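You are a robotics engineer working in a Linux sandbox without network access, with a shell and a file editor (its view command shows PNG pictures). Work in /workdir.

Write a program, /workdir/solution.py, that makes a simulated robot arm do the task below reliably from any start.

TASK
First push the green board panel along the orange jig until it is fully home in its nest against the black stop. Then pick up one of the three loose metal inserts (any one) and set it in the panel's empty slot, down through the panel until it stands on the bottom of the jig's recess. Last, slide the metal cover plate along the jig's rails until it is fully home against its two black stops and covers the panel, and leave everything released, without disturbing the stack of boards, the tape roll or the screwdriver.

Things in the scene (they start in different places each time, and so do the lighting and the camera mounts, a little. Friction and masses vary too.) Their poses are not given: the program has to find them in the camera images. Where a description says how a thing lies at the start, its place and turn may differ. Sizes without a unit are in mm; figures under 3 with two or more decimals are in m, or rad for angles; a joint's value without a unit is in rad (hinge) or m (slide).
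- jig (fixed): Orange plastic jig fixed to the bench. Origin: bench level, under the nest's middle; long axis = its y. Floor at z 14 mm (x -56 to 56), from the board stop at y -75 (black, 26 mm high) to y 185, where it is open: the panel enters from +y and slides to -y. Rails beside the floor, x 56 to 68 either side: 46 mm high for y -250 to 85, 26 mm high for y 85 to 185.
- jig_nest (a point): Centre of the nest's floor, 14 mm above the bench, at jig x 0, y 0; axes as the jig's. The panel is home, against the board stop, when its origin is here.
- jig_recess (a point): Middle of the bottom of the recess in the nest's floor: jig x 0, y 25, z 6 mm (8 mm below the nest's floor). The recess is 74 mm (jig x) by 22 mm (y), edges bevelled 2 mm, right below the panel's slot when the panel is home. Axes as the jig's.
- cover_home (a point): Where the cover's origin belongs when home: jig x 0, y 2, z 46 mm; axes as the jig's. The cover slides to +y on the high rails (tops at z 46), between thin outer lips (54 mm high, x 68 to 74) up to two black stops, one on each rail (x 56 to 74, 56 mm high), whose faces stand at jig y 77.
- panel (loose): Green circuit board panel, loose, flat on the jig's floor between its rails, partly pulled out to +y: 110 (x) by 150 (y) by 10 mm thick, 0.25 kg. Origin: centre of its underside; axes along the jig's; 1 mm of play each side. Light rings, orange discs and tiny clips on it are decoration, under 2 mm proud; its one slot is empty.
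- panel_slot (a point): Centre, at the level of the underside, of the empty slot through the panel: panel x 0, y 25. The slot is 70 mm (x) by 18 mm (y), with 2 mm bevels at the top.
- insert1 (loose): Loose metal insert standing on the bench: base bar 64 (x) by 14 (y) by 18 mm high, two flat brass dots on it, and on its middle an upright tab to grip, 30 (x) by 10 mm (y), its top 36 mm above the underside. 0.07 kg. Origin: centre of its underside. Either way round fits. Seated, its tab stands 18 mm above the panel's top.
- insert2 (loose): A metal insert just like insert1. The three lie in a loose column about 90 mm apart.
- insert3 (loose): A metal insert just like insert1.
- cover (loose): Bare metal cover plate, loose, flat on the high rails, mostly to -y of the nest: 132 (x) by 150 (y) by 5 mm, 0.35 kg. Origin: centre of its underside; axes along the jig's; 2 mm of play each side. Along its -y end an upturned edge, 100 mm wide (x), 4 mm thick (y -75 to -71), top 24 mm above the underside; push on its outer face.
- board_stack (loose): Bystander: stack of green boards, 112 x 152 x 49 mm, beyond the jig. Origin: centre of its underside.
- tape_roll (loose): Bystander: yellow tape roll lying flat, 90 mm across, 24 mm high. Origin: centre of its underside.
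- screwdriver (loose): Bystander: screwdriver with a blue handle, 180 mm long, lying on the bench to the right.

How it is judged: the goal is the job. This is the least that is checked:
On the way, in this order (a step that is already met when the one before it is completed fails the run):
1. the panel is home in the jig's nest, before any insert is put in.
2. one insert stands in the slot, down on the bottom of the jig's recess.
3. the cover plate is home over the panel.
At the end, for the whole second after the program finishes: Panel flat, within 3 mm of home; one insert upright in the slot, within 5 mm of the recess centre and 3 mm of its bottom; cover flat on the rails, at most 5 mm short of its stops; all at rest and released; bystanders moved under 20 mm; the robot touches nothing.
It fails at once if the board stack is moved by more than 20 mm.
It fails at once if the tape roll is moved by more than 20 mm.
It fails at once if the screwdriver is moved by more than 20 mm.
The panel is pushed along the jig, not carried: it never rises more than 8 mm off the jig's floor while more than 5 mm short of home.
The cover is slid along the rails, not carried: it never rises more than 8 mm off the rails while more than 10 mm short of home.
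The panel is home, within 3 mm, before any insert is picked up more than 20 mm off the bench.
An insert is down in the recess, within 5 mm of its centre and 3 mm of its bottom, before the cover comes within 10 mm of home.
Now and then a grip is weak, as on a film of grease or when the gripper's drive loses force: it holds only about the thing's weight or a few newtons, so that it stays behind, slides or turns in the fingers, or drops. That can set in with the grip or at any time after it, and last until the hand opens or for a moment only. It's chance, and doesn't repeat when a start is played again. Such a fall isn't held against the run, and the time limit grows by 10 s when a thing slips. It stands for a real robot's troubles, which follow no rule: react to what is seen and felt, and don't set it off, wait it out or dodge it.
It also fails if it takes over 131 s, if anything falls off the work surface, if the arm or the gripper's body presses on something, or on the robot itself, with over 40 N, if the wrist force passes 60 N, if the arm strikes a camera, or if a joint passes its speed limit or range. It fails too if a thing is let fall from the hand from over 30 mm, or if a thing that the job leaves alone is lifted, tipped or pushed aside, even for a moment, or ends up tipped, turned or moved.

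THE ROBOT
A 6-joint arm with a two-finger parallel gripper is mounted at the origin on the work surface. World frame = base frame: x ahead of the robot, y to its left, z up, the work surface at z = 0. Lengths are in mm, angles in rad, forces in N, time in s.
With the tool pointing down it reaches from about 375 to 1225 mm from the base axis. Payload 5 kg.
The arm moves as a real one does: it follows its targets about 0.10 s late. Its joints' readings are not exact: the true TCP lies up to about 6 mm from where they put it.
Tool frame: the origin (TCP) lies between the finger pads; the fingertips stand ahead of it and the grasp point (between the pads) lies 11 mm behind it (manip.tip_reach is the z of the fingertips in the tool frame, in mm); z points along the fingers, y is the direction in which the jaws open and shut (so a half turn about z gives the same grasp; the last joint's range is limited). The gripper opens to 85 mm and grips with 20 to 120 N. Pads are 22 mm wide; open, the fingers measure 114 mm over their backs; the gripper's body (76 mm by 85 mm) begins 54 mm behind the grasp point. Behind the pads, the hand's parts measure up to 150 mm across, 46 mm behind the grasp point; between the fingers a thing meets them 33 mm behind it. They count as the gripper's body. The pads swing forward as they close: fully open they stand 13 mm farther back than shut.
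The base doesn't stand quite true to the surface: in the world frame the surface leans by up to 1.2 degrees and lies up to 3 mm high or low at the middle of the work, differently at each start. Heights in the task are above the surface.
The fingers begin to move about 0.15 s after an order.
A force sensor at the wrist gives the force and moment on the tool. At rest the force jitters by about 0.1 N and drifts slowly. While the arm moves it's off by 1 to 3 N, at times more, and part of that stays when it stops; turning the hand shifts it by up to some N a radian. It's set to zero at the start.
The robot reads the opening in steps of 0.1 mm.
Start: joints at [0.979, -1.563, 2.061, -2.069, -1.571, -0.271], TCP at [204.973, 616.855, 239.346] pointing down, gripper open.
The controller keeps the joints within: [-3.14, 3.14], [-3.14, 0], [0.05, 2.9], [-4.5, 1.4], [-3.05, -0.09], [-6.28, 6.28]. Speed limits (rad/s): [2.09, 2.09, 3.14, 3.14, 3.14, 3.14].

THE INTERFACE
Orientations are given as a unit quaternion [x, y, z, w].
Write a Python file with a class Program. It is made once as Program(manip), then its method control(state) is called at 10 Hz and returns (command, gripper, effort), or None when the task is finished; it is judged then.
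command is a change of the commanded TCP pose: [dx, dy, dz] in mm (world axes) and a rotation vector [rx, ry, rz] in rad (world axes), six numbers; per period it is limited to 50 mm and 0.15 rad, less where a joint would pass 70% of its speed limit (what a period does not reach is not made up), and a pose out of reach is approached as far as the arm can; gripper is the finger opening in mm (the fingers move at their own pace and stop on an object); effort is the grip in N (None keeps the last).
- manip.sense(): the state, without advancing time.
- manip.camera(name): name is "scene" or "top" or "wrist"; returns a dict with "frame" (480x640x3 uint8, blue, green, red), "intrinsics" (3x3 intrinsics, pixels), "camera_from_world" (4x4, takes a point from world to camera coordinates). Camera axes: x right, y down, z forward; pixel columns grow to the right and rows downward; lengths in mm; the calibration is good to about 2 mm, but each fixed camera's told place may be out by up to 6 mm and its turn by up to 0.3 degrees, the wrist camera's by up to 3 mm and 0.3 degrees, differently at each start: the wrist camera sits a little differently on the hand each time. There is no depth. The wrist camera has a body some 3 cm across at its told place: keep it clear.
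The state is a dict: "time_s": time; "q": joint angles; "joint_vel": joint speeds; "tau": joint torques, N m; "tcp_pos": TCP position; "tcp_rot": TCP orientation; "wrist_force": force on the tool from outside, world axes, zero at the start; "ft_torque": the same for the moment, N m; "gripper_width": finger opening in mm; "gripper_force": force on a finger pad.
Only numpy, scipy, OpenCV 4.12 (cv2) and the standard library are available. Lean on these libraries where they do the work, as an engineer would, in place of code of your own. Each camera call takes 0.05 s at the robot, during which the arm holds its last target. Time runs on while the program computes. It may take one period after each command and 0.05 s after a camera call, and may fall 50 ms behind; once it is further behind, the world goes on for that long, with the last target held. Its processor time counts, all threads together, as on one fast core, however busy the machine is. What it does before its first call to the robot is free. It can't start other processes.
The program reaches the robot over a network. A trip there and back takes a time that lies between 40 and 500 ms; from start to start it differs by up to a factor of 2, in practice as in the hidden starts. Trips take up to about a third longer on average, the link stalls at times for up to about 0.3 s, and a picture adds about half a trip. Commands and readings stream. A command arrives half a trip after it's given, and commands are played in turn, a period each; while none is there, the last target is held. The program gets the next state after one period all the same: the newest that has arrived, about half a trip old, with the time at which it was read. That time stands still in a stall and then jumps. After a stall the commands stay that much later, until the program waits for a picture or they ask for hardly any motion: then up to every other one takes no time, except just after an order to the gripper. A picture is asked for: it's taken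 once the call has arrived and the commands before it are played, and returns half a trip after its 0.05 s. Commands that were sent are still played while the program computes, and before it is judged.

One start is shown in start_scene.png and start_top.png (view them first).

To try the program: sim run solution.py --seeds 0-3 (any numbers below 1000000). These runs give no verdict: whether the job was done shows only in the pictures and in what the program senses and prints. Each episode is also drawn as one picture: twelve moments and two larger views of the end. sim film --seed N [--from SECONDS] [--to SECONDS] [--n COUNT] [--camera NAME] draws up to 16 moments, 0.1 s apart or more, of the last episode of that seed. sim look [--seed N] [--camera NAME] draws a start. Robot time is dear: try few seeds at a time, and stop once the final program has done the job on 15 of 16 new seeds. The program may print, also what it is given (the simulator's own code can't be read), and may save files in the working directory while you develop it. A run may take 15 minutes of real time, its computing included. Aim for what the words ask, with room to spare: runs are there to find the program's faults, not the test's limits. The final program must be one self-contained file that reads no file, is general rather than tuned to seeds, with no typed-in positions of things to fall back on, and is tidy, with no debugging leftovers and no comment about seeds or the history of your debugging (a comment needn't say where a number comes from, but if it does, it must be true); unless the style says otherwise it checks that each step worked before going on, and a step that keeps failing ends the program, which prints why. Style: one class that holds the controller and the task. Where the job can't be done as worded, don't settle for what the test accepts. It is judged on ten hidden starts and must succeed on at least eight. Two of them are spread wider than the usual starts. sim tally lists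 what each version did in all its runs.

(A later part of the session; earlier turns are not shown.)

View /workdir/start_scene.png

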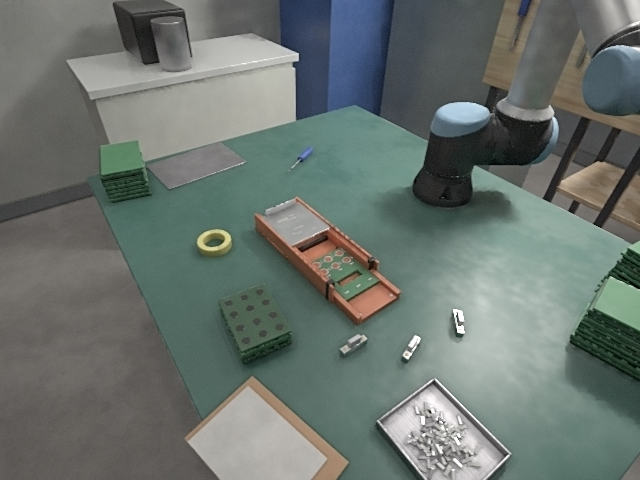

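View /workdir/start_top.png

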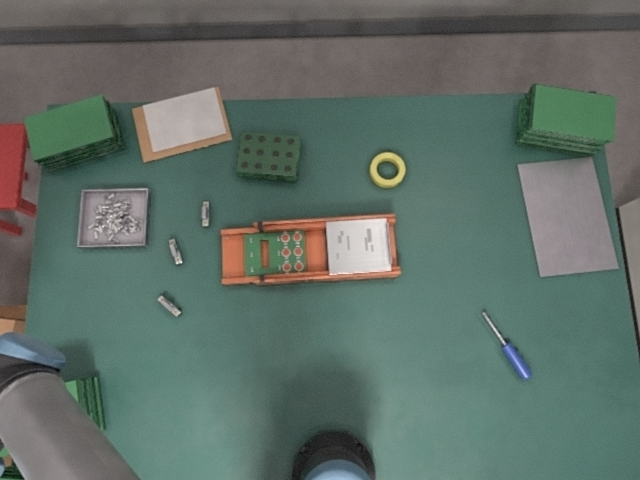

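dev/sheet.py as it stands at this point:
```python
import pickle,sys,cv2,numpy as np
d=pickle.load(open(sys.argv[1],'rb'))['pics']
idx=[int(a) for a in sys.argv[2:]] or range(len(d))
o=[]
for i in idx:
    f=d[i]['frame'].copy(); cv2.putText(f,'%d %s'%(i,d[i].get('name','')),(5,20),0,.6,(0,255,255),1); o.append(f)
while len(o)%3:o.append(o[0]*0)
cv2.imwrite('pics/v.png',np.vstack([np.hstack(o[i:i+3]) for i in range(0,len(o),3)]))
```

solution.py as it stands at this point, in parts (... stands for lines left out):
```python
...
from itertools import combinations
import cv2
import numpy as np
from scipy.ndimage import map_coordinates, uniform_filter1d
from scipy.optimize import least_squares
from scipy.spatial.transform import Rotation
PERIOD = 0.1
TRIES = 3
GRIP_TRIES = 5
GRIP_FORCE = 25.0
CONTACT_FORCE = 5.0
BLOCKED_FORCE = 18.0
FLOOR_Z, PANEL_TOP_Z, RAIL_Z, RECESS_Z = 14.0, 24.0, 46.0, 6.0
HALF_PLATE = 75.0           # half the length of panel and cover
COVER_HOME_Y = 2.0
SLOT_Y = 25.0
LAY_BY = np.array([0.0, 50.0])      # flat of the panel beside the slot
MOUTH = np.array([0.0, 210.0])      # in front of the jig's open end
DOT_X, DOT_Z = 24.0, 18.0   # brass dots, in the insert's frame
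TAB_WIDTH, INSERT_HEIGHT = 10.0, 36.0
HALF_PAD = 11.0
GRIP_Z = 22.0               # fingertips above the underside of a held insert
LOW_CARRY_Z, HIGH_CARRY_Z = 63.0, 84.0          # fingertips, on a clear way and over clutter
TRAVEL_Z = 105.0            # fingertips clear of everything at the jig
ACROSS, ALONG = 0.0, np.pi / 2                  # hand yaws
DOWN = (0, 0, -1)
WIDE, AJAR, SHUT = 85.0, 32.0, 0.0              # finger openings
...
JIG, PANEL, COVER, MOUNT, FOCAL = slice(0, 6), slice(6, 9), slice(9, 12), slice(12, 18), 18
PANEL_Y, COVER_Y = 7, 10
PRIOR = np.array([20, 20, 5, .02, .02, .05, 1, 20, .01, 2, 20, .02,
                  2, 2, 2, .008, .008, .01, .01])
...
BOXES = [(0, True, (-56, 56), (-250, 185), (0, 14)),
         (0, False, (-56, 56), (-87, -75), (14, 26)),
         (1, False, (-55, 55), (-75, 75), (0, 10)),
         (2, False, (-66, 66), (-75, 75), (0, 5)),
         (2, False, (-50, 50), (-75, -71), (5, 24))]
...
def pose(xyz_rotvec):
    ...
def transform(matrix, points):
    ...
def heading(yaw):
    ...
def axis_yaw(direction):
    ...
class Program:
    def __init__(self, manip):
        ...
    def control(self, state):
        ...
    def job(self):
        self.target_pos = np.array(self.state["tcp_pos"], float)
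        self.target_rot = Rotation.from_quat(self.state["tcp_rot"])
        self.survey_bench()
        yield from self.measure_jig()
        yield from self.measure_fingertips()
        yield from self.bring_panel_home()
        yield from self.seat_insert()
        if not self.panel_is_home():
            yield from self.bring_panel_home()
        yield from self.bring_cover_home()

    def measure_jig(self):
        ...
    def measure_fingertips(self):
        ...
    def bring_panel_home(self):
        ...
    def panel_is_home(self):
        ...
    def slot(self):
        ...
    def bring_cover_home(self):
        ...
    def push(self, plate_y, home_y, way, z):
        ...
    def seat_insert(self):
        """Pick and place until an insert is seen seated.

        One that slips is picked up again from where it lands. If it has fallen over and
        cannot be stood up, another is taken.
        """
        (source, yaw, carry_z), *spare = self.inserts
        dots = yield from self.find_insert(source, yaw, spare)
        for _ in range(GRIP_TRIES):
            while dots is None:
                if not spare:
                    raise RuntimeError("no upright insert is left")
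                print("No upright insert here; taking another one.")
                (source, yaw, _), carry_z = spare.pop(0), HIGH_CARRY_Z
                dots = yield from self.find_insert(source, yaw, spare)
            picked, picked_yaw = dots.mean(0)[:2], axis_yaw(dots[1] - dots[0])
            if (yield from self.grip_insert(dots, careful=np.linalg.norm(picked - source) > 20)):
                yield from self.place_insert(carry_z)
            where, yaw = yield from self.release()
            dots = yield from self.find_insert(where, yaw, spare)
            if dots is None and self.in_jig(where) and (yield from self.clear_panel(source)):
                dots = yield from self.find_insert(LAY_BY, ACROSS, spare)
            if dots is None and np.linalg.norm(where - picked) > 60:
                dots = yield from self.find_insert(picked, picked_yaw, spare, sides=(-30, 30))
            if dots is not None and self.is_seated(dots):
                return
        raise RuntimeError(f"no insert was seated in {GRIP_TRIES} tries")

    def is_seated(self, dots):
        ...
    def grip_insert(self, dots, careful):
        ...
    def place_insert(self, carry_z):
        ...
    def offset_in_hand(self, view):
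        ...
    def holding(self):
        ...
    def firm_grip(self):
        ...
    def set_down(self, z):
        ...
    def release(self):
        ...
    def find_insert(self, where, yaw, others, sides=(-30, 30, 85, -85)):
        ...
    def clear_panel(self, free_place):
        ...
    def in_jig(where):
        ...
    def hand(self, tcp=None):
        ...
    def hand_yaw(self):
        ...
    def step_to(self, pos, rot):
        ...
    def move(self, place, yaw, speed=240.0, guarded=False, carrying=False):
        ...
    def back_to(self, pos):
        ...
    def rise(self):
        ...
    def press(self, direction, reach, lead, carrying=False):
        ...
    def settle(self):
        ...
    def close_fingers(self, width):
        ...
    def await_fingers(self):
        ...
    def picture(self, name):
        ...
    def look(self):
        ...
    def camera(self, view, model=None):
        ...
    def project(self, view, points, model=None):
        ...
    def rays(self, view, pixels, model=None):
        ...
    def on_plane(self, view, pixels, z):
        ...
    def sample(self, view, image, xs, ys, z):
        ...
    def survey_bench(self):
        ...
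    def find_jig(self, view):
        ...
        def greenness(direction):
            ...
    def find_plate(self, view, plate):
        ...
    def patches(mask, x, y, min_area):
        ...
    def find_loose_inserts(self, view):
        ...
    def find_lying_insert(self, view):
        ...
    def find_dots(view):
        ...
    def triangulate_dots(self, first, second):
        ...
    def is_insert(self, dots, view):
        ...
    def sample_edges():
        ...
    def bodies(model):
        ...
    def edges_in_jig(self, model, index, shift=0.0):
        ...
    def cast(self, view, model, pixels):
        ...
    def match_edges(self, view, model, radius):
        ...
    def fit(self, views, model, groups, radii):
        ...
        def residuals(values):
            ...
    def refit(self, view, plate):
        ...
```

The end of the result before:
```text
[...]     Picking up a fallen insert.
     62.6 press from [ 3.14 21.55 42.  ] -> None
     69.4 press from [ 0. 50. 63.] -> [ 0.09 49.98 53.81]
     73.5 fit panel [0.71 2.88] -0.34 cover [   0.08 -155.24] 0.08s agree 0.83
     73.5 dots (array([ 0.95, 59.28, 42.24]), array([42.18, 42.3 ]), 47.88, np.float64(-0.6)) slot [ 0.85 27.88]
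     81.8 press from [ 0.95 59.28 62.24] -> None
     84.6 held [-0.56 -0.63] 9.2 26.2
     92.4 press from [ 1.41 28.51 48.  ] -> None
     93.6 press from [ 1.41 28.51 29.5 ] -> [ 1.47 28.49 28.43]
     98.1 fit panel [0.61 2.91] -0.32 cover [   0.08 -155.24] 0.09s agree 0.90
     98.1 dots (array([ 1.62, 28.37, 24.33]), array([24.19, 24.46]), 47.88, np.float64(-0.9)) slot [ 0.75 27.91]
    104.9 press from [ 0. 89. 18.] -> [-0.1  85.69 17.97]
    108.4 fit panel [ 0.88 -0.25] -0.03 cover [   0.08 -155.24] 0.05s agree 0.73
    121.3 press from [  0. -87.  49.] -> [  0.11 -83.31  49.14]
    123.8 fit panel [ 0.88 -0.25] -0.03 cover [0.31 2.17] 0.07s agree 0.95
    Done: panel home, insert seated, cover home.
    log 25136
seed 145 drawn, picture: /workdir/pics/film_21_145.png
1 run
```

```bash
cd /workdir; python3 - <<'E'
import pickle
print([(i,p['name']) for i,p in enumerate(pickle.load(open('data/run_25136.pkl','rb'))['pics'])])
E
python3 dev/sheet.py data/run_25136.pkl 8 13 14 16 18 19 20 17 15
```

View /workdir/pics/v.png

```text
[(0, '0.0'), (1, '4.2'), (2, '6.8'), (3, '9.8'), (4, '13.0'), (5, '30.1'), (6, '32.9'), (7, '34.4'), (8, '45.3'), (9, '48.5'), (10, '50.1'), (11, '51.8'), (12, '53.8'), (13, '55.5'), (14, '71.8'), (15, '73.5'), (16, '84.6'), (17, '96.5'), (18, '98.1'), (19, '108.4'), (20, '123.8')]
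```

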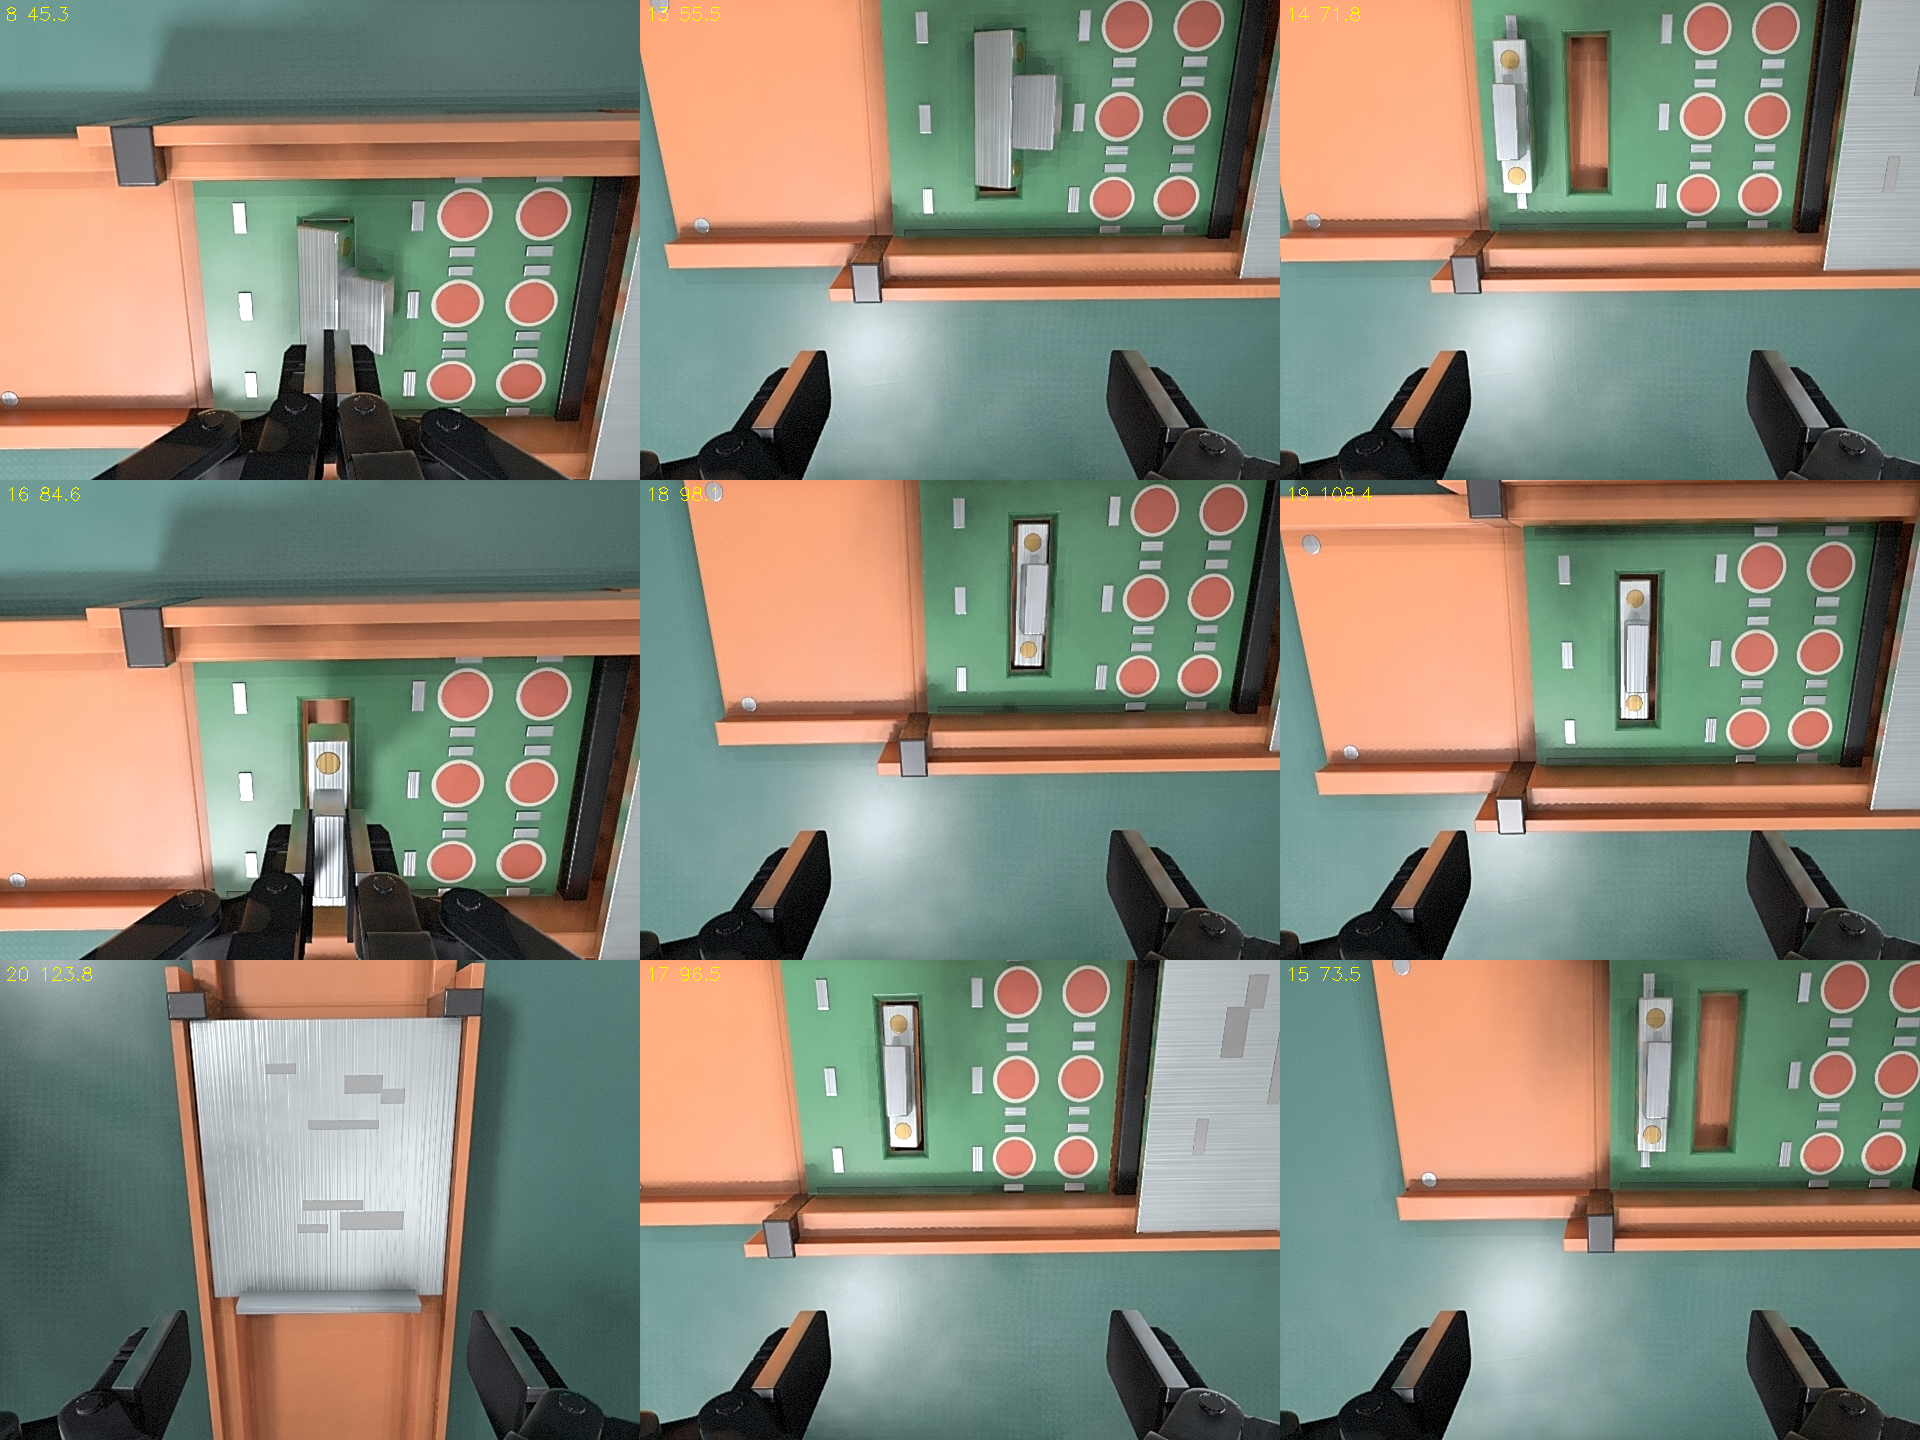

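```bash
cd /workdir; python3 - <<'E'
import pickle,numpy as np
for st,c,w in pickle.load(open('data/run_25136.pkl','rb'))['log']:
    if 37.9<st['time_s']<40.8: print('%.2f'%st['time_s'],round(w),round(st['gripper_width'],1),round(st['gripper_force'],1),end=' | ')
s=open('solution.py').read()
def rep(a,b):
    global s
    assert s.count(a)==1,(s.count(a),a); s=s.replace(a,b)
rep("""        if not self.panel_is_home():
            yield from self.bring_panel_home()
        yield from self.bring_cover_home()""","""        yield from self.bring_cover_home()""")
rep("""            if dots is not None and self.is_seated(dots):
""","""            if dots is not None and dots[:, 1].max() < HALF_PLATE and not self.panel_is_home():
                print("The panel has shifted.")
                yield from self.bring_panel_home()
                dots = yield from self.find_insert(dots.mean(0)[:2], ACROSS, spare)
            if dots is not None and self.is_seated(dots):
""")
open('solution.py','w').write(s)
E
echo; cat solution.py; awk 'length>100' solution.py
```

```text
37.98 0 20.0 0.0 | 38.08 0 14.1 0.0 | 38.17 0 9.2 26.4 | 38.28 0 9.2 26.5 | 38.38 0 9.5 20.3 | 38.48 32 9.9 1.8 | 38.58 32 10.0 1.6 | 38.67 32 10.0 1.6 | 38.77 32 10.0 1.6 | 38.85 32 10.0 1.6 | 38.98 32 20.8 0.0 | 39.08 26 31.9 0.0 | 39.17 20 32.0 0.0 | 39.27 14 32.0 0.0 | 39.38 0 32.0 0.0 | 39.48 0 32.0 0.0 | 39.58 0 26.1 0.0 | 39.67 0 20.1 0.0 | 39.78 0 14.1 0.0 | 39.88 0 9.2 26.0 | 39.95 0 9.2 26.0 | 40.07 0 9.2 26.0 | 40.18 0 9.2 26.0 | 40.25 0 9.2 26.0 | 40.38 0 9.2 26.0 | 40.42 0 9.2 26.0 | 40.58 0 9.2 25.8 | 40.66 0 9.2 25.8 | 40.78 0 9.2 25.8 | 
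"""Push the panel home, seat one insert through its slot, and slide the cover shut.

The top camera gives a first idea of the scene. A box model of jig, panel and cover is then
fitted to wrist pictures, together with the error of the wrist camera's mount. Inserts are
measured by their brass dots. Every push ends on force and is then checked in a picture.
Places are in the jig's frame (mm); the hand's place is that of its shut fingertips, and its
yaw is the angle from the jig's x axis to the tool's.
"""
from itertools import combinations

import cv2
import numpy as np
from scipy.ndimage import map_coordinates, uniform_filter1d
from scipy.optimize import least_squares
from scipy.spatial.transform import Rotation

PERIOD = 0.1
TRIES = 3
GRIP_TRIES = 5
GRIP_FORCE = 25.0
CONTACT_FORCE = 5.0
BLOCKED_FORCE = 18.0

FLOOR_Z, PANEL_TOP_Z, RAIL_Z, RECESS_Z = 14.0, 24.0, 46.0, 6.0
HALF_PLATE = 75.0           # half the length of panel and cover
COVER_HOME_Y = 2.0
SLOT_Y = 25.0
LAY_BY = np.array([0.0, 50.0])      # flat of the panel beside the slot
MOUTH = np.array([0.0, 210.0])      # in front of the jig's open end
DOT_X, DOT_Z = 24.0, 18.0   # brass dots, in the insert's frame
TAB_WIDTH, INSERT_HEIGHT = 10.0, 36.0
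HALF_PAD = 11.0
GRIP_Z = 22.0               # fingertips above the underside of a held insert
LOW_CARRY_Z, HIGH_CARRY_Z = 63.0, 84.0          # fingertips, on a clear way and over clutter
TRAVEL_Z = 105.0            # fingertips clear of everything at the jig
ACROSS, ALONG = 0.0, np.pi / 2                  # hand yaws
DOWN = (0, 0, -1)
WIDE, AJAR, SHUT = 85.0, 32.0, 0.0              # finger openings

# The fitted model: jig pose in the world, (x, y, yaw) of panel and cover in the jig,
# correction of the wrist camera's pose, and relative correction of its focal length.
JIG, PANEL, COVER, MOUNT, FOCAL = slice(0, 6), slice(6, 9), slice(9, 12), slice(12, 18), 18
PANEL_Y, COVER_Y = 7, 10
PRIOR = np.array([20, 20, 5, .02, .02, .05, 1, 20, .01, 2, 20, .02,
                  2, 2, 2, .008, .008, .01, .01])

# (body: 0 jig, 1 panel, 2 cover; is orange; x range; y range; z range)
BOXES = [(0, True, (-56, 56), (-250, 185), (0, 14)),
         (0, False, (-56, 56), (-87, -75), (14, 26)),
         (1, False, (-55, 55), (-75, 75), (0, 10)),
         (2, False, (-66, 66), (-75, 75), (0, 5)),
         (2, False, (-50, 50), (-75, -71), (5, 24))]
BOXES += [(0, orange, sorted((side * x0, side * x1)), y, z) for side in (1, -1)
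          for orange, (x0, x1), y, z in [(True, (56, 68), (-250, 77), (0, 46)),
                                         (True, (56, 68), (77, 185), (0, 26)),
                                         (True, (68, 74), (-250, 100), (0, 54)),
                                         (False, (56, 74.01), (77, 89), (26, 56))]]


def pose(xyz_rotvec):
    matrix = np.eye(4)
    matrix[:3, :3] = cv2.Rodrigues(np.array(xyz_rotvec[3:], float))[0]
    matrix[:3, 3] = xyz_rotvec[:3]
    return matrix


def transform(matrix, points):
    return np.asarray(points) @ matrix[:3, :3].T + matrix[:3, 3]


def heading(yaw):
    return np.array([np.cos(yaw), np.sin(yaw)])


def axis_yaw(direction):
    """Angle of an undirected line, between -90 and 90 degrees."""
    return (np.arctan2(direction[1], direction[0]) + np.pi / 2) % np.pi - np.pi / 2


class Program:
    def __init__(self, manip):
        self.manip = manip
        self.state = None
        self.target_pos = self.target_rot = None
        self.opening = WIDE
        self.tip_offset = manip.tip_reach   # from the fingertips up to the TCP, set by touch
        self.model = np.zeros(len(PRIOR))
        self.inserts = []                   # (x, y), yaw and carrying height, best first
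        self.edge_points, self.edge_dirs, self.edge_bodies = self.sample_edges()
        self.steps = self.job()

    def control(self, state):
        self.state = state
        try:
            return next(self.steps), self.opening, GRIP_FORCE
        except StopIteration:
            print("Done: panel home, insert seated, cover home.")
        except RuntimeError as why:
            print(f"Stopped: {why}")
        return None

    # ------------------------------------------------------------------ the task

    def job(self):
        self.target_pos = np.array(self.state["tcp_pos"], float)
        self.target_rot = Rotation.from_quat(self.state["tcp_rot"])
        self.survey_bench()
        yield from self.measure_jig()
        yield from self.measure_fingertips()
        yield from self.bring_panel_home()
        yield from self.seat_insert()
        yield from self.bring_cover_home()

    def measure_jig(self):
        """Views at two heights and two yaws tell the jig's pose from the camera's error."""
        views = []
        for place, yaw in [((0, 170, 230), ALONG), ((0, -90, 200), ALONG),
                           ((0, 50, 150), ACROSS), ((0, 90, 110), ALONG)]:
            yield from self.move(place, yaw)
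            views.append((yield from self.look()))
        self.model = self.fit(views, self.model, [JIG], (30, 20, 10))
        self.model[COVER_Y] = self.find_plate(views[1], COVER)
        self.model[PANEL_Y] = self.find_plate(views[2], PANEL)
        self.model = self.fit(views, self.model, [JIG, PANEL, COVER, MOUNT, FOCAL], (10, 5, 3))

    def measure_fingertips(self):
        """Touch the panel's top: pictures cannot tell how high the camera sits on the hand."""
        y = self.model[PANEL_Y] + HALF_PLATE - 5
        self.opening = SHUT
        yield from self.move((0, y, 60), ALONG)
        yield from self.await_fingers()
        yield from self.move((0, y, PANEL_TOP_Z + 8), ALONG, speed=80)
        touch = yield from self.press(DOWN, reach=13, lead=1.1)
        if touch is None:
            raise RuntimeError("the panel's top is not where the pictures put it")
        self.tip_offset += touch[2] - PANEL_TOP_Z
        yield from self.move((0, y, PANEL_TOP_Z + 8), ALONG)

    def bring_panel_home(self):
        for _ in range(TRIES):
            yield from self.push(self.model[PANEL_Y], 0, -1, FLOOR_Z + 4)
            self.opening = WIDE
            yield from self.move((-45, 40, TRAVEL_Z), ACROSS)
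            self.refit((yield from self.look()), PANEL)
            if self.panel_is_home():
                return
        raise RuntimeError(f"the panel stays {self.model[PANEL_Y]:.1f} mm short of home")

    def panel_is_home(self):
        return abs(self.model[PANEL_Y]) < 1.3

    def slot(self):
        """The slot's (x, y) and yaw."""
        panel = self.bodies(self.model)[1]
        return transform(panel, (0, SLOT_Y, 0))[:2], axis_yaw(panel[:2, 0])

    def bring_cover_home(self):
        for _ in range(TRIES):
            yield from self.push(self.model[COVER_Y], COVER_HOME_Y, 1, RAIL_Z + 3)
            self.opening = WIDE
            yield from self.move((0, -20, 160), ALONG)
            self.refit((yield from self.look()), COVER)
            short = COVER_HOME_Y - self.model[COVER_Y]
            if abs(short) < 2:
                return
        raise RuntimeError(f"the cover stays {short:.1f} mm short of home")

    def push(self, plate_y, home_y, way, z):
        """Slide a plate along y with the side of the shut fingers until it meets its stop."""
        touch_y, stop_y = (y - way * (HALF_PLATE + HALF_PAD) for y in (plate_y, home_y))
        self.opening = SHUT
        yield from self.move((0, touch_y - 10 * way, self.hand()[2]), ALONG)
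        yield from self.await_fingers()
        yield from self.move((0, touch_y - 10 * way, z), ALONG, speed=100)
        if (yield from self.move((0, stop_y - 3 * way, z), ALONG, speed=35, guarded=True)):
            yield from self.press((0, way, 0), reach=8, lead=1.5)
        yield from self.move(self.hand() - (0, 6 * way, 0), ALONG)
        yield from self.rise()

    def seat_insert(self):
        """Pick and place until an insert is seen seated.

        One that slips is picked up again from where it lands. If it has fallen over and
        cannot be stood up, another is taken.
        """
        (source, yaw, carry_z), *spare = self.inserts
        dots = yield from self.find_insert(source, yaw, spare)
        for _ in range(GRIP_TRIES):
            while dots is None:
                if not spare:
                    raise RuntimeError("no upright insert is left")
                print("No upright insert here; taking another one.")
                (source, yaw, _), carry_z = spare.pop(0), HIGH_CARRY_Z
                dots = yield from self.find_insert(source, yaw, spare)
            picked, picked_yaw = dots.mean(0)[:2], axis_yaw(dots[1] - dots[0])
            if (yield from self.grip_insert(dots, careful=np.linalg.norm(picked - source) > 20)):
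                yield from self.place_insert(carry_z)
            where, yaw = yield from self.release()
            dots = yield from self.find_insert(where, yaw, spare)
            if dots is None and self.in_jig(where) and (yield from self.clear_panel(source)):
                dots = yield from self.find_insert(LAY_BY, ACROSS, spare)
            if dots is None and np.linalg.norm(where - picked) > 60:
                dots = yield from self.find_insert(picked, picked_yaw, spare, sides=(-30, 30))
            if dots is not None and dots[:, 1].max() < HALF_PLATE and not self.panel_is_home():
                print("The panel has shifted.")
                yield from self.bring_panel_home()
                dots = yield from self.find_insert(dots.mean(0)[:2], ACROSS, spare)
            if dots is not None and self.is_seated(dots):
                return
        raise RuntimeError(f"no insert was seated in {GRIP_TRIES} tries")

    def is_seated(self, dots):
        return (np.linalg.norm(dots.mean(0)[:2] - self.slot()[0]) < 4.5
                and np.abs(dots[:, 2] - DOT_Z - RECESS_Z).max() < 2.2)

    def grip_insert(self, dots, careful):
        """Take an insert by its tab; a fallen one may lean, so the fingers feel their way."""
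        where, z = dots.mean(0)[:2], dots[:, 2].mean() - DOT_Z + GRIP_Z
        yaw = axis_yaw(dots[1] - dots[0])
        self.opening = AJAR + 12 * careful
        yield from self.move((*where, TRAVEL_Z), yaw)
        yield from self.move((*where, z + 16), yaw, speed=120)
        if careful:
            yield from self.press(DOWN, reach=16, lead=1.5)
        else:
            yield from self.move((*where, z), yaw, speed=30)
        for _ in range(TRIES):
            yield from self.close_fingers(TAB_WIDTH)
            if self.firm_grip():
                return True
            print("The grip is weak or empty.")
            self.opening = AJAR
            yield from self.await_fingers()
        return False

    def place_insert(self, carry_z):
        """Carry the insert in by the jig's open end, check it in the hand and lower it."""
        (slot, yaw), where = self.slot(), self.hand()[:2]
        route = [((*where, carry_z), self.hand_yaw())]
        route += [] if self.in_jig(where) else [((*MOUTH, carry_z), yaw)]
        route += [((*slot, carry_z), yaw), ((*slot, LOW_CARRY_Z), yaw)]
        for place, turn in route:
            if not (yield from self.move(place, turn, speed=110, carrying=True)):
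                break
        offset = self.offset_in_hand((yield from self.look()))
        yield np.zeros(6)                           # for a reading as new as the picture
        if offset is None and self.firm_grip():     # glare can hide the dot
            offset = np.zeros(2)
        if not self.holding():
            print("The insert was lost.")
        elif offset is None or np.linalg.norm(offset) > 1.8:
            print("The insert has shifted in the fingers.")
            yield from self.move((*LAY_BY, LOW_CARRY_Z), yaw, speed=60)
            yield from self.set_down(PANEL_TOP_Z + GRIP_Z)
        else:
            yield from self.move((*(slot - offset), PANEL_TOP_Z + GRIP_Z + 2), yaw, speed=40)
            yield from self.set_down(RECESS_Z + GRIP_Z)

    def offset_in_hand(self, view):
        """How far the held insert's front dot is from its place, or None if it is not seen."""
        hand = self.hand()
        dots = self.on_plane(view, self.find_dots(view), hand[2] - GRIP_Z + DOT_Z)
        offsets = dots - hand[:2] - DOT_X * heading(self.hand_yaw())
        near = [offset for offset in offsets if np.linalg.norm(offset) < 20]
        return min(near, key=np.linalg.norm, default=None)

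    def holding(self):
        return self.state["gripper_width"] > TAB_WIDTH - 2

    def firm_grip(self):
        return self.holding() and self.state["gripper_force"] > GRIP_FORCE / 2

    def set_down(self, z):
        """Lower the load until it stands, which is expected with the fingertips at z."""
        reach = self.hand()[2] - z - 1.5
        if (yield from self.press(DOWN, reach, lead=1.5, carrying=True)) is None:
            yield from self.press(DOWN, reach=3.5, lead=0.8, carrying=True)

    def release(self):
        """Let go and rise. Returns where that was, and the hand's yaw."""
        where, yaw = self.hand()[:2], self.hand_yaw()
        self.opening = max(AJAR, self.state["gripper_width"] + 12)
        yield from self.await_fingers()
        yield from self.rise()
        return where, yaw

    def find_insert(self, where, yaw, others, sides=(-30, 30, 85, -85)):
        """The two dots of the upright insert nearest a place, `others` aside, or None.

        Views from farther aside are added if the first two do not show it.
        """
        self.opening = WIDE
        views = []
        for side in sides:
            spot = where - 70 * heading(yaw) + side * heading(yaw + np.pi / 2)
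            yield from self.move((*spot, TRAVEL_Z + 10), yaw)
            views.append((yield from self.look()))
            found = [np.array(pair) for earlier in reversed(views[:-1])
                     for pair in combinations(self.triangulate_dots(earlier, views[-1]), 2)]
            found = [dots for dots in found if self.is_insert(dots, views[-1]) and all(
                np.linalg.norm(dots.mean(0)[:2] - other) > 15 for other, _, _ in others)]
            if found:
                if np.linalg.norm(where - self.slot()[0]) < 30:
                    self.model = self.fit(views, self.model, [PANEL], (10, 5, 3))
                return min(found, key=lambda dots: np.linalg.norm(dots.mean(0)[:2] - where))
        return None

    def clear_panel(self, free_place):
        """Deal with an insert lying near the slot. True if it now stands beside the slot.
< truncated lines 311-477 >
....T
        return np.linalg.inv(matrix)[:3, 3], directions @ matrix[:3, :3]

    def on_plane(self, view, pixels, z):
        origin, directions = self.rays(view, pixels)
        return origin[:2] + directions[:, :2] * (z - origin[2]) / directions[:, 2:]

    def sample(self, view, image, xs, ys, z):
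        """An image's values on a level grid, rows along y; NaN outside the picture."""
        x, y = np.meshgrid(xs, ys)
        pixels = self.project(view, np.dstack([x, y, np.full(x.shape, z)]))
        return map_coordinates(image, [pixels[..., 1], pixels[..., 0]], order=1, cval=np.nan)

    def survey_bench(self):
        """Rough places of everything, from the top camera."""
        view = self.picture("top")
        self.model[JIG] = self.find_jig(view)
        self.model[PANEL_Y] = self.find_plate(view, PANEL)
        self.model[COVER_Y] = self.find_plate(view, COVER)
        self.model = self.fit([view], self.model, [JIG, PANEL_Y, COVER_Y], (6, 4, 3))
        self.find_loose_inserts(view)

    def find_jig(self, view):
        """World pose of the orange patch of the jig's size; the green panel marks its +y end."""
        redness = view["red"] / view["light"]
        patches = []
        for level in (0.1, 0.14, 0.19, 0.25):
            orange = cv2.morphologyEx((redness > level).astype(np.uint8), cv2.MORPH_CLOSE,
                                      np.ones((7, 7), np.uint8))
            for outline in cv2.findContours(orange, cv2.RETR_EXTERNAL, cv2.CHAIN_APPROX_NONE)[0]:
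                centre, size, angle = cv2.minAreaRect(
                    self.on_plane(view, outline[:, 0], 30).astype(np.float32))
                misfit = abs(max(size) - 435) + abs(min(size) - 155)
                patches.append((misfit, centre, np.radians(angle + 90 * (size[1] > size[0]))))
        if not patches or min(patches)[0] > 70:
            raise RuntimeError("the jig is not in the top picture")
        _, centre, angle = min(patches)

        def greenness(direction):
            line = centre + np.outer(np.linspace(20, 180, 50), heading(direction))
            pixels = self.project(view, np.c_[line, np.full(len(line), PANEL_TOP_Z)])
            return np.mean(map_coordinates(redness, pixels.T[::-1], order=1) < -0.06)

        angle = max((angle, angle + np.pi), key=greenness)
        origin = centre + (250 - 185) / 2 * heading(angle)
        return (*origin, 0, 0, 0, (angle + np.pi / 2) % (2 * np.pi) - np.pi)

    def find_plate(self, view, plate):
        """Rough y of panel or cover: the stretch of its length that hides the most orange."""
        if plate == PANEL:
            xs, z, (first, last) = np.linspace(-45, 45, 19), PANEL_TOP_Z, (-75, 183)
        else:
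            xs, z, (first, last) = np.array([-62, -60, 60, 62]), RAIL_Z + 5, (-248, 77)
        ys = np.arange(first - HALF_PLATE, last + HALF_PLATE)
        redness = self.sample(view, view["red"] / view["light"], xs, ys, z).mean(1)
        hidden = np.nan_to_num(np.clip(0.22 - redness, -0.15, 0.15)) * (ys >= first) * (ys <= last)
        return ys[np.argmax(uniform_filter1d(hidden, int(2 * HALF_PLATE), mode="constant"))]

    @staticmethod
    def patches(mask, x, y, min_area):
        """Centre, yaw, length and width of the patches of a mask on a grid of mm."""
        labels = cv2.connectedComponents(mask.astype(np.uint8))[1]
        areas = np.bincount(labels.ravel()) * (x[0, 1] - x[0, 0]) ** 2
        for label in 1 + np.flatnonzero(areas[1:] > min_area):
            points = np.c_[x[labels == label], y[labels == label]]
            spread, axes = np.linalg.eigh(np.cov(points.T))
            yield points.mean(0), axis_yaw(axes[:, 1]), *np.sqrt(12 * spread[::-1])

    def find_loose_inserts(self, view):
        """Rank the insert-sized patches on the bench by room for the fingers and way to go."""
        step = 2.0
        xs, ys = np.arange(-450, 450, step), np.arange(-50, 650, step)
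        x, y = np.meshgrid(xs, ys)
        red, yellow, light = (np.nan_to_num(self.sample(view, view[name], xs, ys, DOT_Z + 4))
                              for name in ("red", "yellow", "light"))
        # Metal is less green than the bench: 1 is about that difference.
        metal = cv2.morphologyEx(red, cv2.MORPH_TOPHAT, np.ones((21, 21))) / abs(np.median(red))
        found = []
        for level in (0.5, 0.65, 0.8, 0.95, 0.35):
            for where, yaw, length, width in self.patches(metal > level, x, y, 450):
                row, column = np.round((where - (xs[0], ys[0])) / step).astype(int)[::-1]
                grey = max(abs(red[row, column]), abs(yellow[row, column])) < 0.1 * light[row, column]
                if (grey and 50 < length < 80 and 8 < width < 27 and not self.in_jig(where)
                        and all(np.linalg.norm(where - known) > 20 for known, _ in found)):
                    found.append((where, yaw))
        if not found:
            raise RuntimeError("no insert is in the top picture")

        coloured = np.abs(yellow - np.median(yellow)) > 0.12 * light
        clutter = cv2.morphologyEx((coloured | (metal > 0.6)).astype(np.uint8), cv2.MORPH_OPEN,
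                                   np.ones((3, 3)))
        clutter = np.where((np.abs(x) < 90) & (y < 200), y < 100, clutter > 0)
        ranked = []
        for where, yaw in found:
            along, across = heading(yaw), heading(yaw + np.pi / 2)
            relative = np.dstack([x, y]) - where
            itself = (np.abs(relative @ along) < 42) & (np.abs(relative @ across) < 17)
            free = step * cv2.distanceTransform((itself | ~clutter).astype(np.uint8),
                                                cv2.DIST_L2, 3)
            fingers, way = (
                map_coordinates(free, (np.array(points) - (xs[0], ys[0])).T[::-1] / step,
                                order=1, mode="nearest").min()
                for points in ([where - 22 * across, where + 22 * across],
                               np.linspace(where, MOUTH, 30)))
            viewpoint = transform(pose(self.model[JIG]), (*(where - 70 * along), 0))
            cramped = max(0, 420 - np.linalg.norm(viewpoint[:2]))
            merit = (8 * min(fingers, 35) + 60 * (way > 40) - 2 * cramped
                     - 0.5 * np.linalg.norm(where - MOUTH))
            ranked.append((merit, (where, yaw, LOW_CARRY_Z if way > 40 else HIGH_CARRY_Z)))
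        self.inserts = [insert for _, insert in sorted(ranked, key=lambda item: -item[0])[:3]]

    def find_lying_insert(self, view):
        """Centre, yaw and width of a piece of metal on the panel near the slot, or None."""
        xs, ys = np.arange(-52.0, 53), np.arange(-15.0, HALF_PLATE)
        redness = self.sample(view, view["red"] / view["light"], xs, ys, PANEL_TOP_Z + 10)
        metal = cv2.morphologyEx((np.abs(redness) < 0.07).astype(np.uint8), cv2.MORPH_OPEN,
                                 np.ones((7, 7)))
        for where, yaw, _, width in self.patches(metal, *np.meshgrid(xs, ys), 450):
            return where, yaw, width + 4
        return None

    @staticmethod
    def find_dots(view):
        """Pixel centres of round brass patches."""
        centres = []
        for level in (0.16, 0.08):      # glare pales a dot
            brass = (view["yellow"] > level * view["light"]) & (view["red"] > -0.05 * view["light"])
            for outline in cv2.findContours(brass.astype(np.uint8), cv2.RETR_LIST,
                                            cv2.CHAIN_APPROX_NONE)[0]:
                moments = cv2.moments(outline)
                radius = cv2.minEnclosingCircle(outline)[1]
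                if not 4 < radius < 20 or moments["m00"] < 0.6 * np.pi * radius ** 2:
                    continue
                centre = np.array([moments["m10"], moments["m01"]]) / moments["m00"]
                pixel = round(centre[1]), round(centre[0])
                if (view["red"][pixel] < view["yellow"][pixel] and brass[pixel]
                        and all(np.linalg.norm(centre - known) > radius for known in centres)):
                    centres.append(centre)
        return np.array(centres).reshape(-1, 2)

    def triangulate_dots(self, first, second):
        projections = [intrinsics @ matrix[:3]
                       for matrix, intrinsics in map(self.camera, (first, second))]
        points, second_dots = [], self.find_dots(second)
        for a in self.find_dots(first):
            for b in second_dots:
                point = cv2.triangulatePoints(*projections, a, b).ravel()
                point = point[:3] / point[3]
                if 5 < point[2] < 80 and np.linalg.norm(self.project(first, point) - a) < 2:
                    points.append(point)
        return points

    def is_insert(self, dots, view):
        """Whether two dots are one insert's: among neighbours, its tab must be between them."""
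        if abs(np.linalg.norm(dots[1] - dots[0]) - 2 * DOT_X) > 2:
            return False
        if self.in_jig(dots.mean(0)):
            return True
        tab = self.project(view, np.linspace(*dots, 9)[3:6] + (0, 0, INSERT_HEIGHT - DOT_Z))
        redness = map_coordinates(view["red"] / view["light"], tab.T[::-1], order=1)
        return np.abs(redness).max() < 0.1

    # ------------------------------------------------------------------ model fitting

    @staticmethod
    def sample_edges():
        """Points on the level edges of the boxes, their directions and their bodies."""
        points, directions, bodies = [], [], []
        for body, _, *ranges in BOXES:
            for axis in (0, 1):
                grid = list(ranges)
                grid[axis] = np.arange(ranges[axis][0] + 2, ranges[axis][1], 5)
                edge = np.stack(np.meshgrid(*grid), -1).reshape(-1, 3)
                points.append(edge)
                directions.append(np.tile(np.eye(3)[axis], (len(edge), 1)))
                bodies.append(np.full(len(edge), body))
        return np.vstack(points), np.vstack(directions), np.concatenate(bodies)

    @staticmethod
    def bodies(model):
        """Jig-from-body transforms of jig, panel and cover."""
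        return [np.eye(4)] + [pose((x, y, z, 0, 0, yaw)) for (x, y, yaw), z in
                              ((model[PANEL], FLOOR_Z), (model[COVER], RAIL_Z))]

    def edges_in_jig(self, model, index, shift=0.0):
        matrices = np.array(self.bodies(model))[self.edge_bodies[index]]
        points = self.edge_points[index] + shift * self.edge_dirs[index]
        return np.einsum("nij,nj->ni", matrices[:, :3, :3], points) + matrices[:, :3, 3]

    def cast(self, view, model, pixels):
        """Whether the model shows orange at pixels, and at what depth."""
        origin, directions = self.rays(view, pixels, model)
        frames = [(transform(np.linalg.inv(matrix), origin), 1 / (directions @ matrix[:3, :3]))
                  for matrix in self.bodies(model)]
        depth, orange = np.full(len(pixels), np.inf), np.zeros(len(pixels), bool)
        for body, is_orange, *ranges in BOXES:
            start, slowness = frames[body]
            low, high = ((bound - start) * slowness for bound in np.transpose(ranges))
            enter, leave = np.minimum(low, high).max(1), np.maximum(low, high).min(1)
            hit = (enter < leave) & (enter < depth)
            depth[hit], orange[hit] = enter[hit], is_orange
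        return orange, depth

    def match_edges(self, view, model, radius):
        """Pair visible borders of orange in the model with steps of redness in the picture."""
        points = self.edges_in_jig(model, slice(None))
        pixels = self.project(view, points, model)
        tangents = self.project(view, self.edges_in_jig(model, slice(None), 1.0), model) - pixels
        normals = tangents[:, ::-1] * (1, -1) / np.linalg.norm(tangents, axis=1, keepdims=True)
        usable = ((pixels > 6) & (pixels < np.array(view["red"].shape[::-1]) - 6)).all(1)
        if view["wrist"]:
            usable &= (pixels[:, 1] < 330) | (np.abs(pixels[:, 0] - 325) < 115)    # open fingers
        index = np.flatnonzero(usable)
        pixels, normals = pixels[index], normals[index]
        (before, depth0), (after, depth1), (far_before, _), (far_after, _) = (
            self.cast(view, model, pixels + offset * normals) for offset in (-0.1, 0.1, -2, 2))
        depth = transform(self.camera(view, model)[0], points[index])[:, 2]
        border = ((before != after) & (before == far_before) & (after == far_after)
                  & (np.abs(np.minimum(depth0, depth1) - depth) < 2))
        index, pixels = index[border], pixels[border]
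        normals = (normals * np.where(after, 1, -1)[:, None])[border]

        offsets = np.arange(-radius - 1, radius + 1.1, 0.5)
        line = pixels[:, None] + offsets[:, None] * normals[:, None]
        profile = map_coordinates(view["red"], [line[..., 1], line[..., 0]], order=1, mode="nearest")
        rise, offsets = profile[:, 4:] - profile[:, :-4], offsets[2:-2]
        peak = np.clip(rise.argmax(1), 1, len(offsets) - 2)
        a, b, c = (rise[np.arange(len(peak)), peak + k] for k in (-1, 0, 1))
        shift = offsets[peak] + 0.25 * (a - c) / np.minimum(a - 2 * b + c, -1e-6)
        found = (b > 6) & (b >= a) & (b >= c)
        return index[found], normals[found], (pixels + shift[:, None] * normals)[found], len(index)

    def fit(self, views, model, groups, radii):
        """Fit the given groups of the model to the views, searching ever closer to its edges."""
        free = np.r_[tuple(groups)]
        start, model = model[free], model.copy()

        def residuals(values):
            model[free] = values
            errors = [((self.project(view, self.edges_in_jig(model, index), model) - seen)
                       * normals).sum(1) for view, (index, normals, seen, _) in zip(views, matches)]
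            return np.concatenate(errors + [(values - start) / PRIOR[free]])

        for radius in radii:
            matches = [self.match_edges(view, model, radius) for view in views]
            result = least_squares(residuals, model[free], x_scale=PRIOR[free], max_nfev=10,
                                   loss="cauchy", f_scale=max(0.5, radius / 5))
            model[free] = result.x
        agreeing = np.sum(np.abs(result.fun[:-len(free)]) < 0.7 * radii[-1])
        if agreeing < max(40, 0.4 * sum(match[3] for match in matches)):
            raise RuntimeError("the pictures do not match the jig")
        return model

    def refit(self, view, plate):
        """Find panel or cover again after it has moved."""
        self.model[plate] = 0, self.find_plate(view, plate), 0
        self.model = self.fit([view], self.model, [plate], (10, 5, 3))
        blue, green, red = cv2.split(cv2.GaussianBlur(view["frame"].astype(np.float32), (0, 0), 0.8))
                grey = max(abs(red[row, column]), abs(yellow[row, column])) < 0.1 * light[row, column]
        profile = map_coordinates(view["red"], [line[..., 1], line[..., 0]], order=1, mode="nearest")
```

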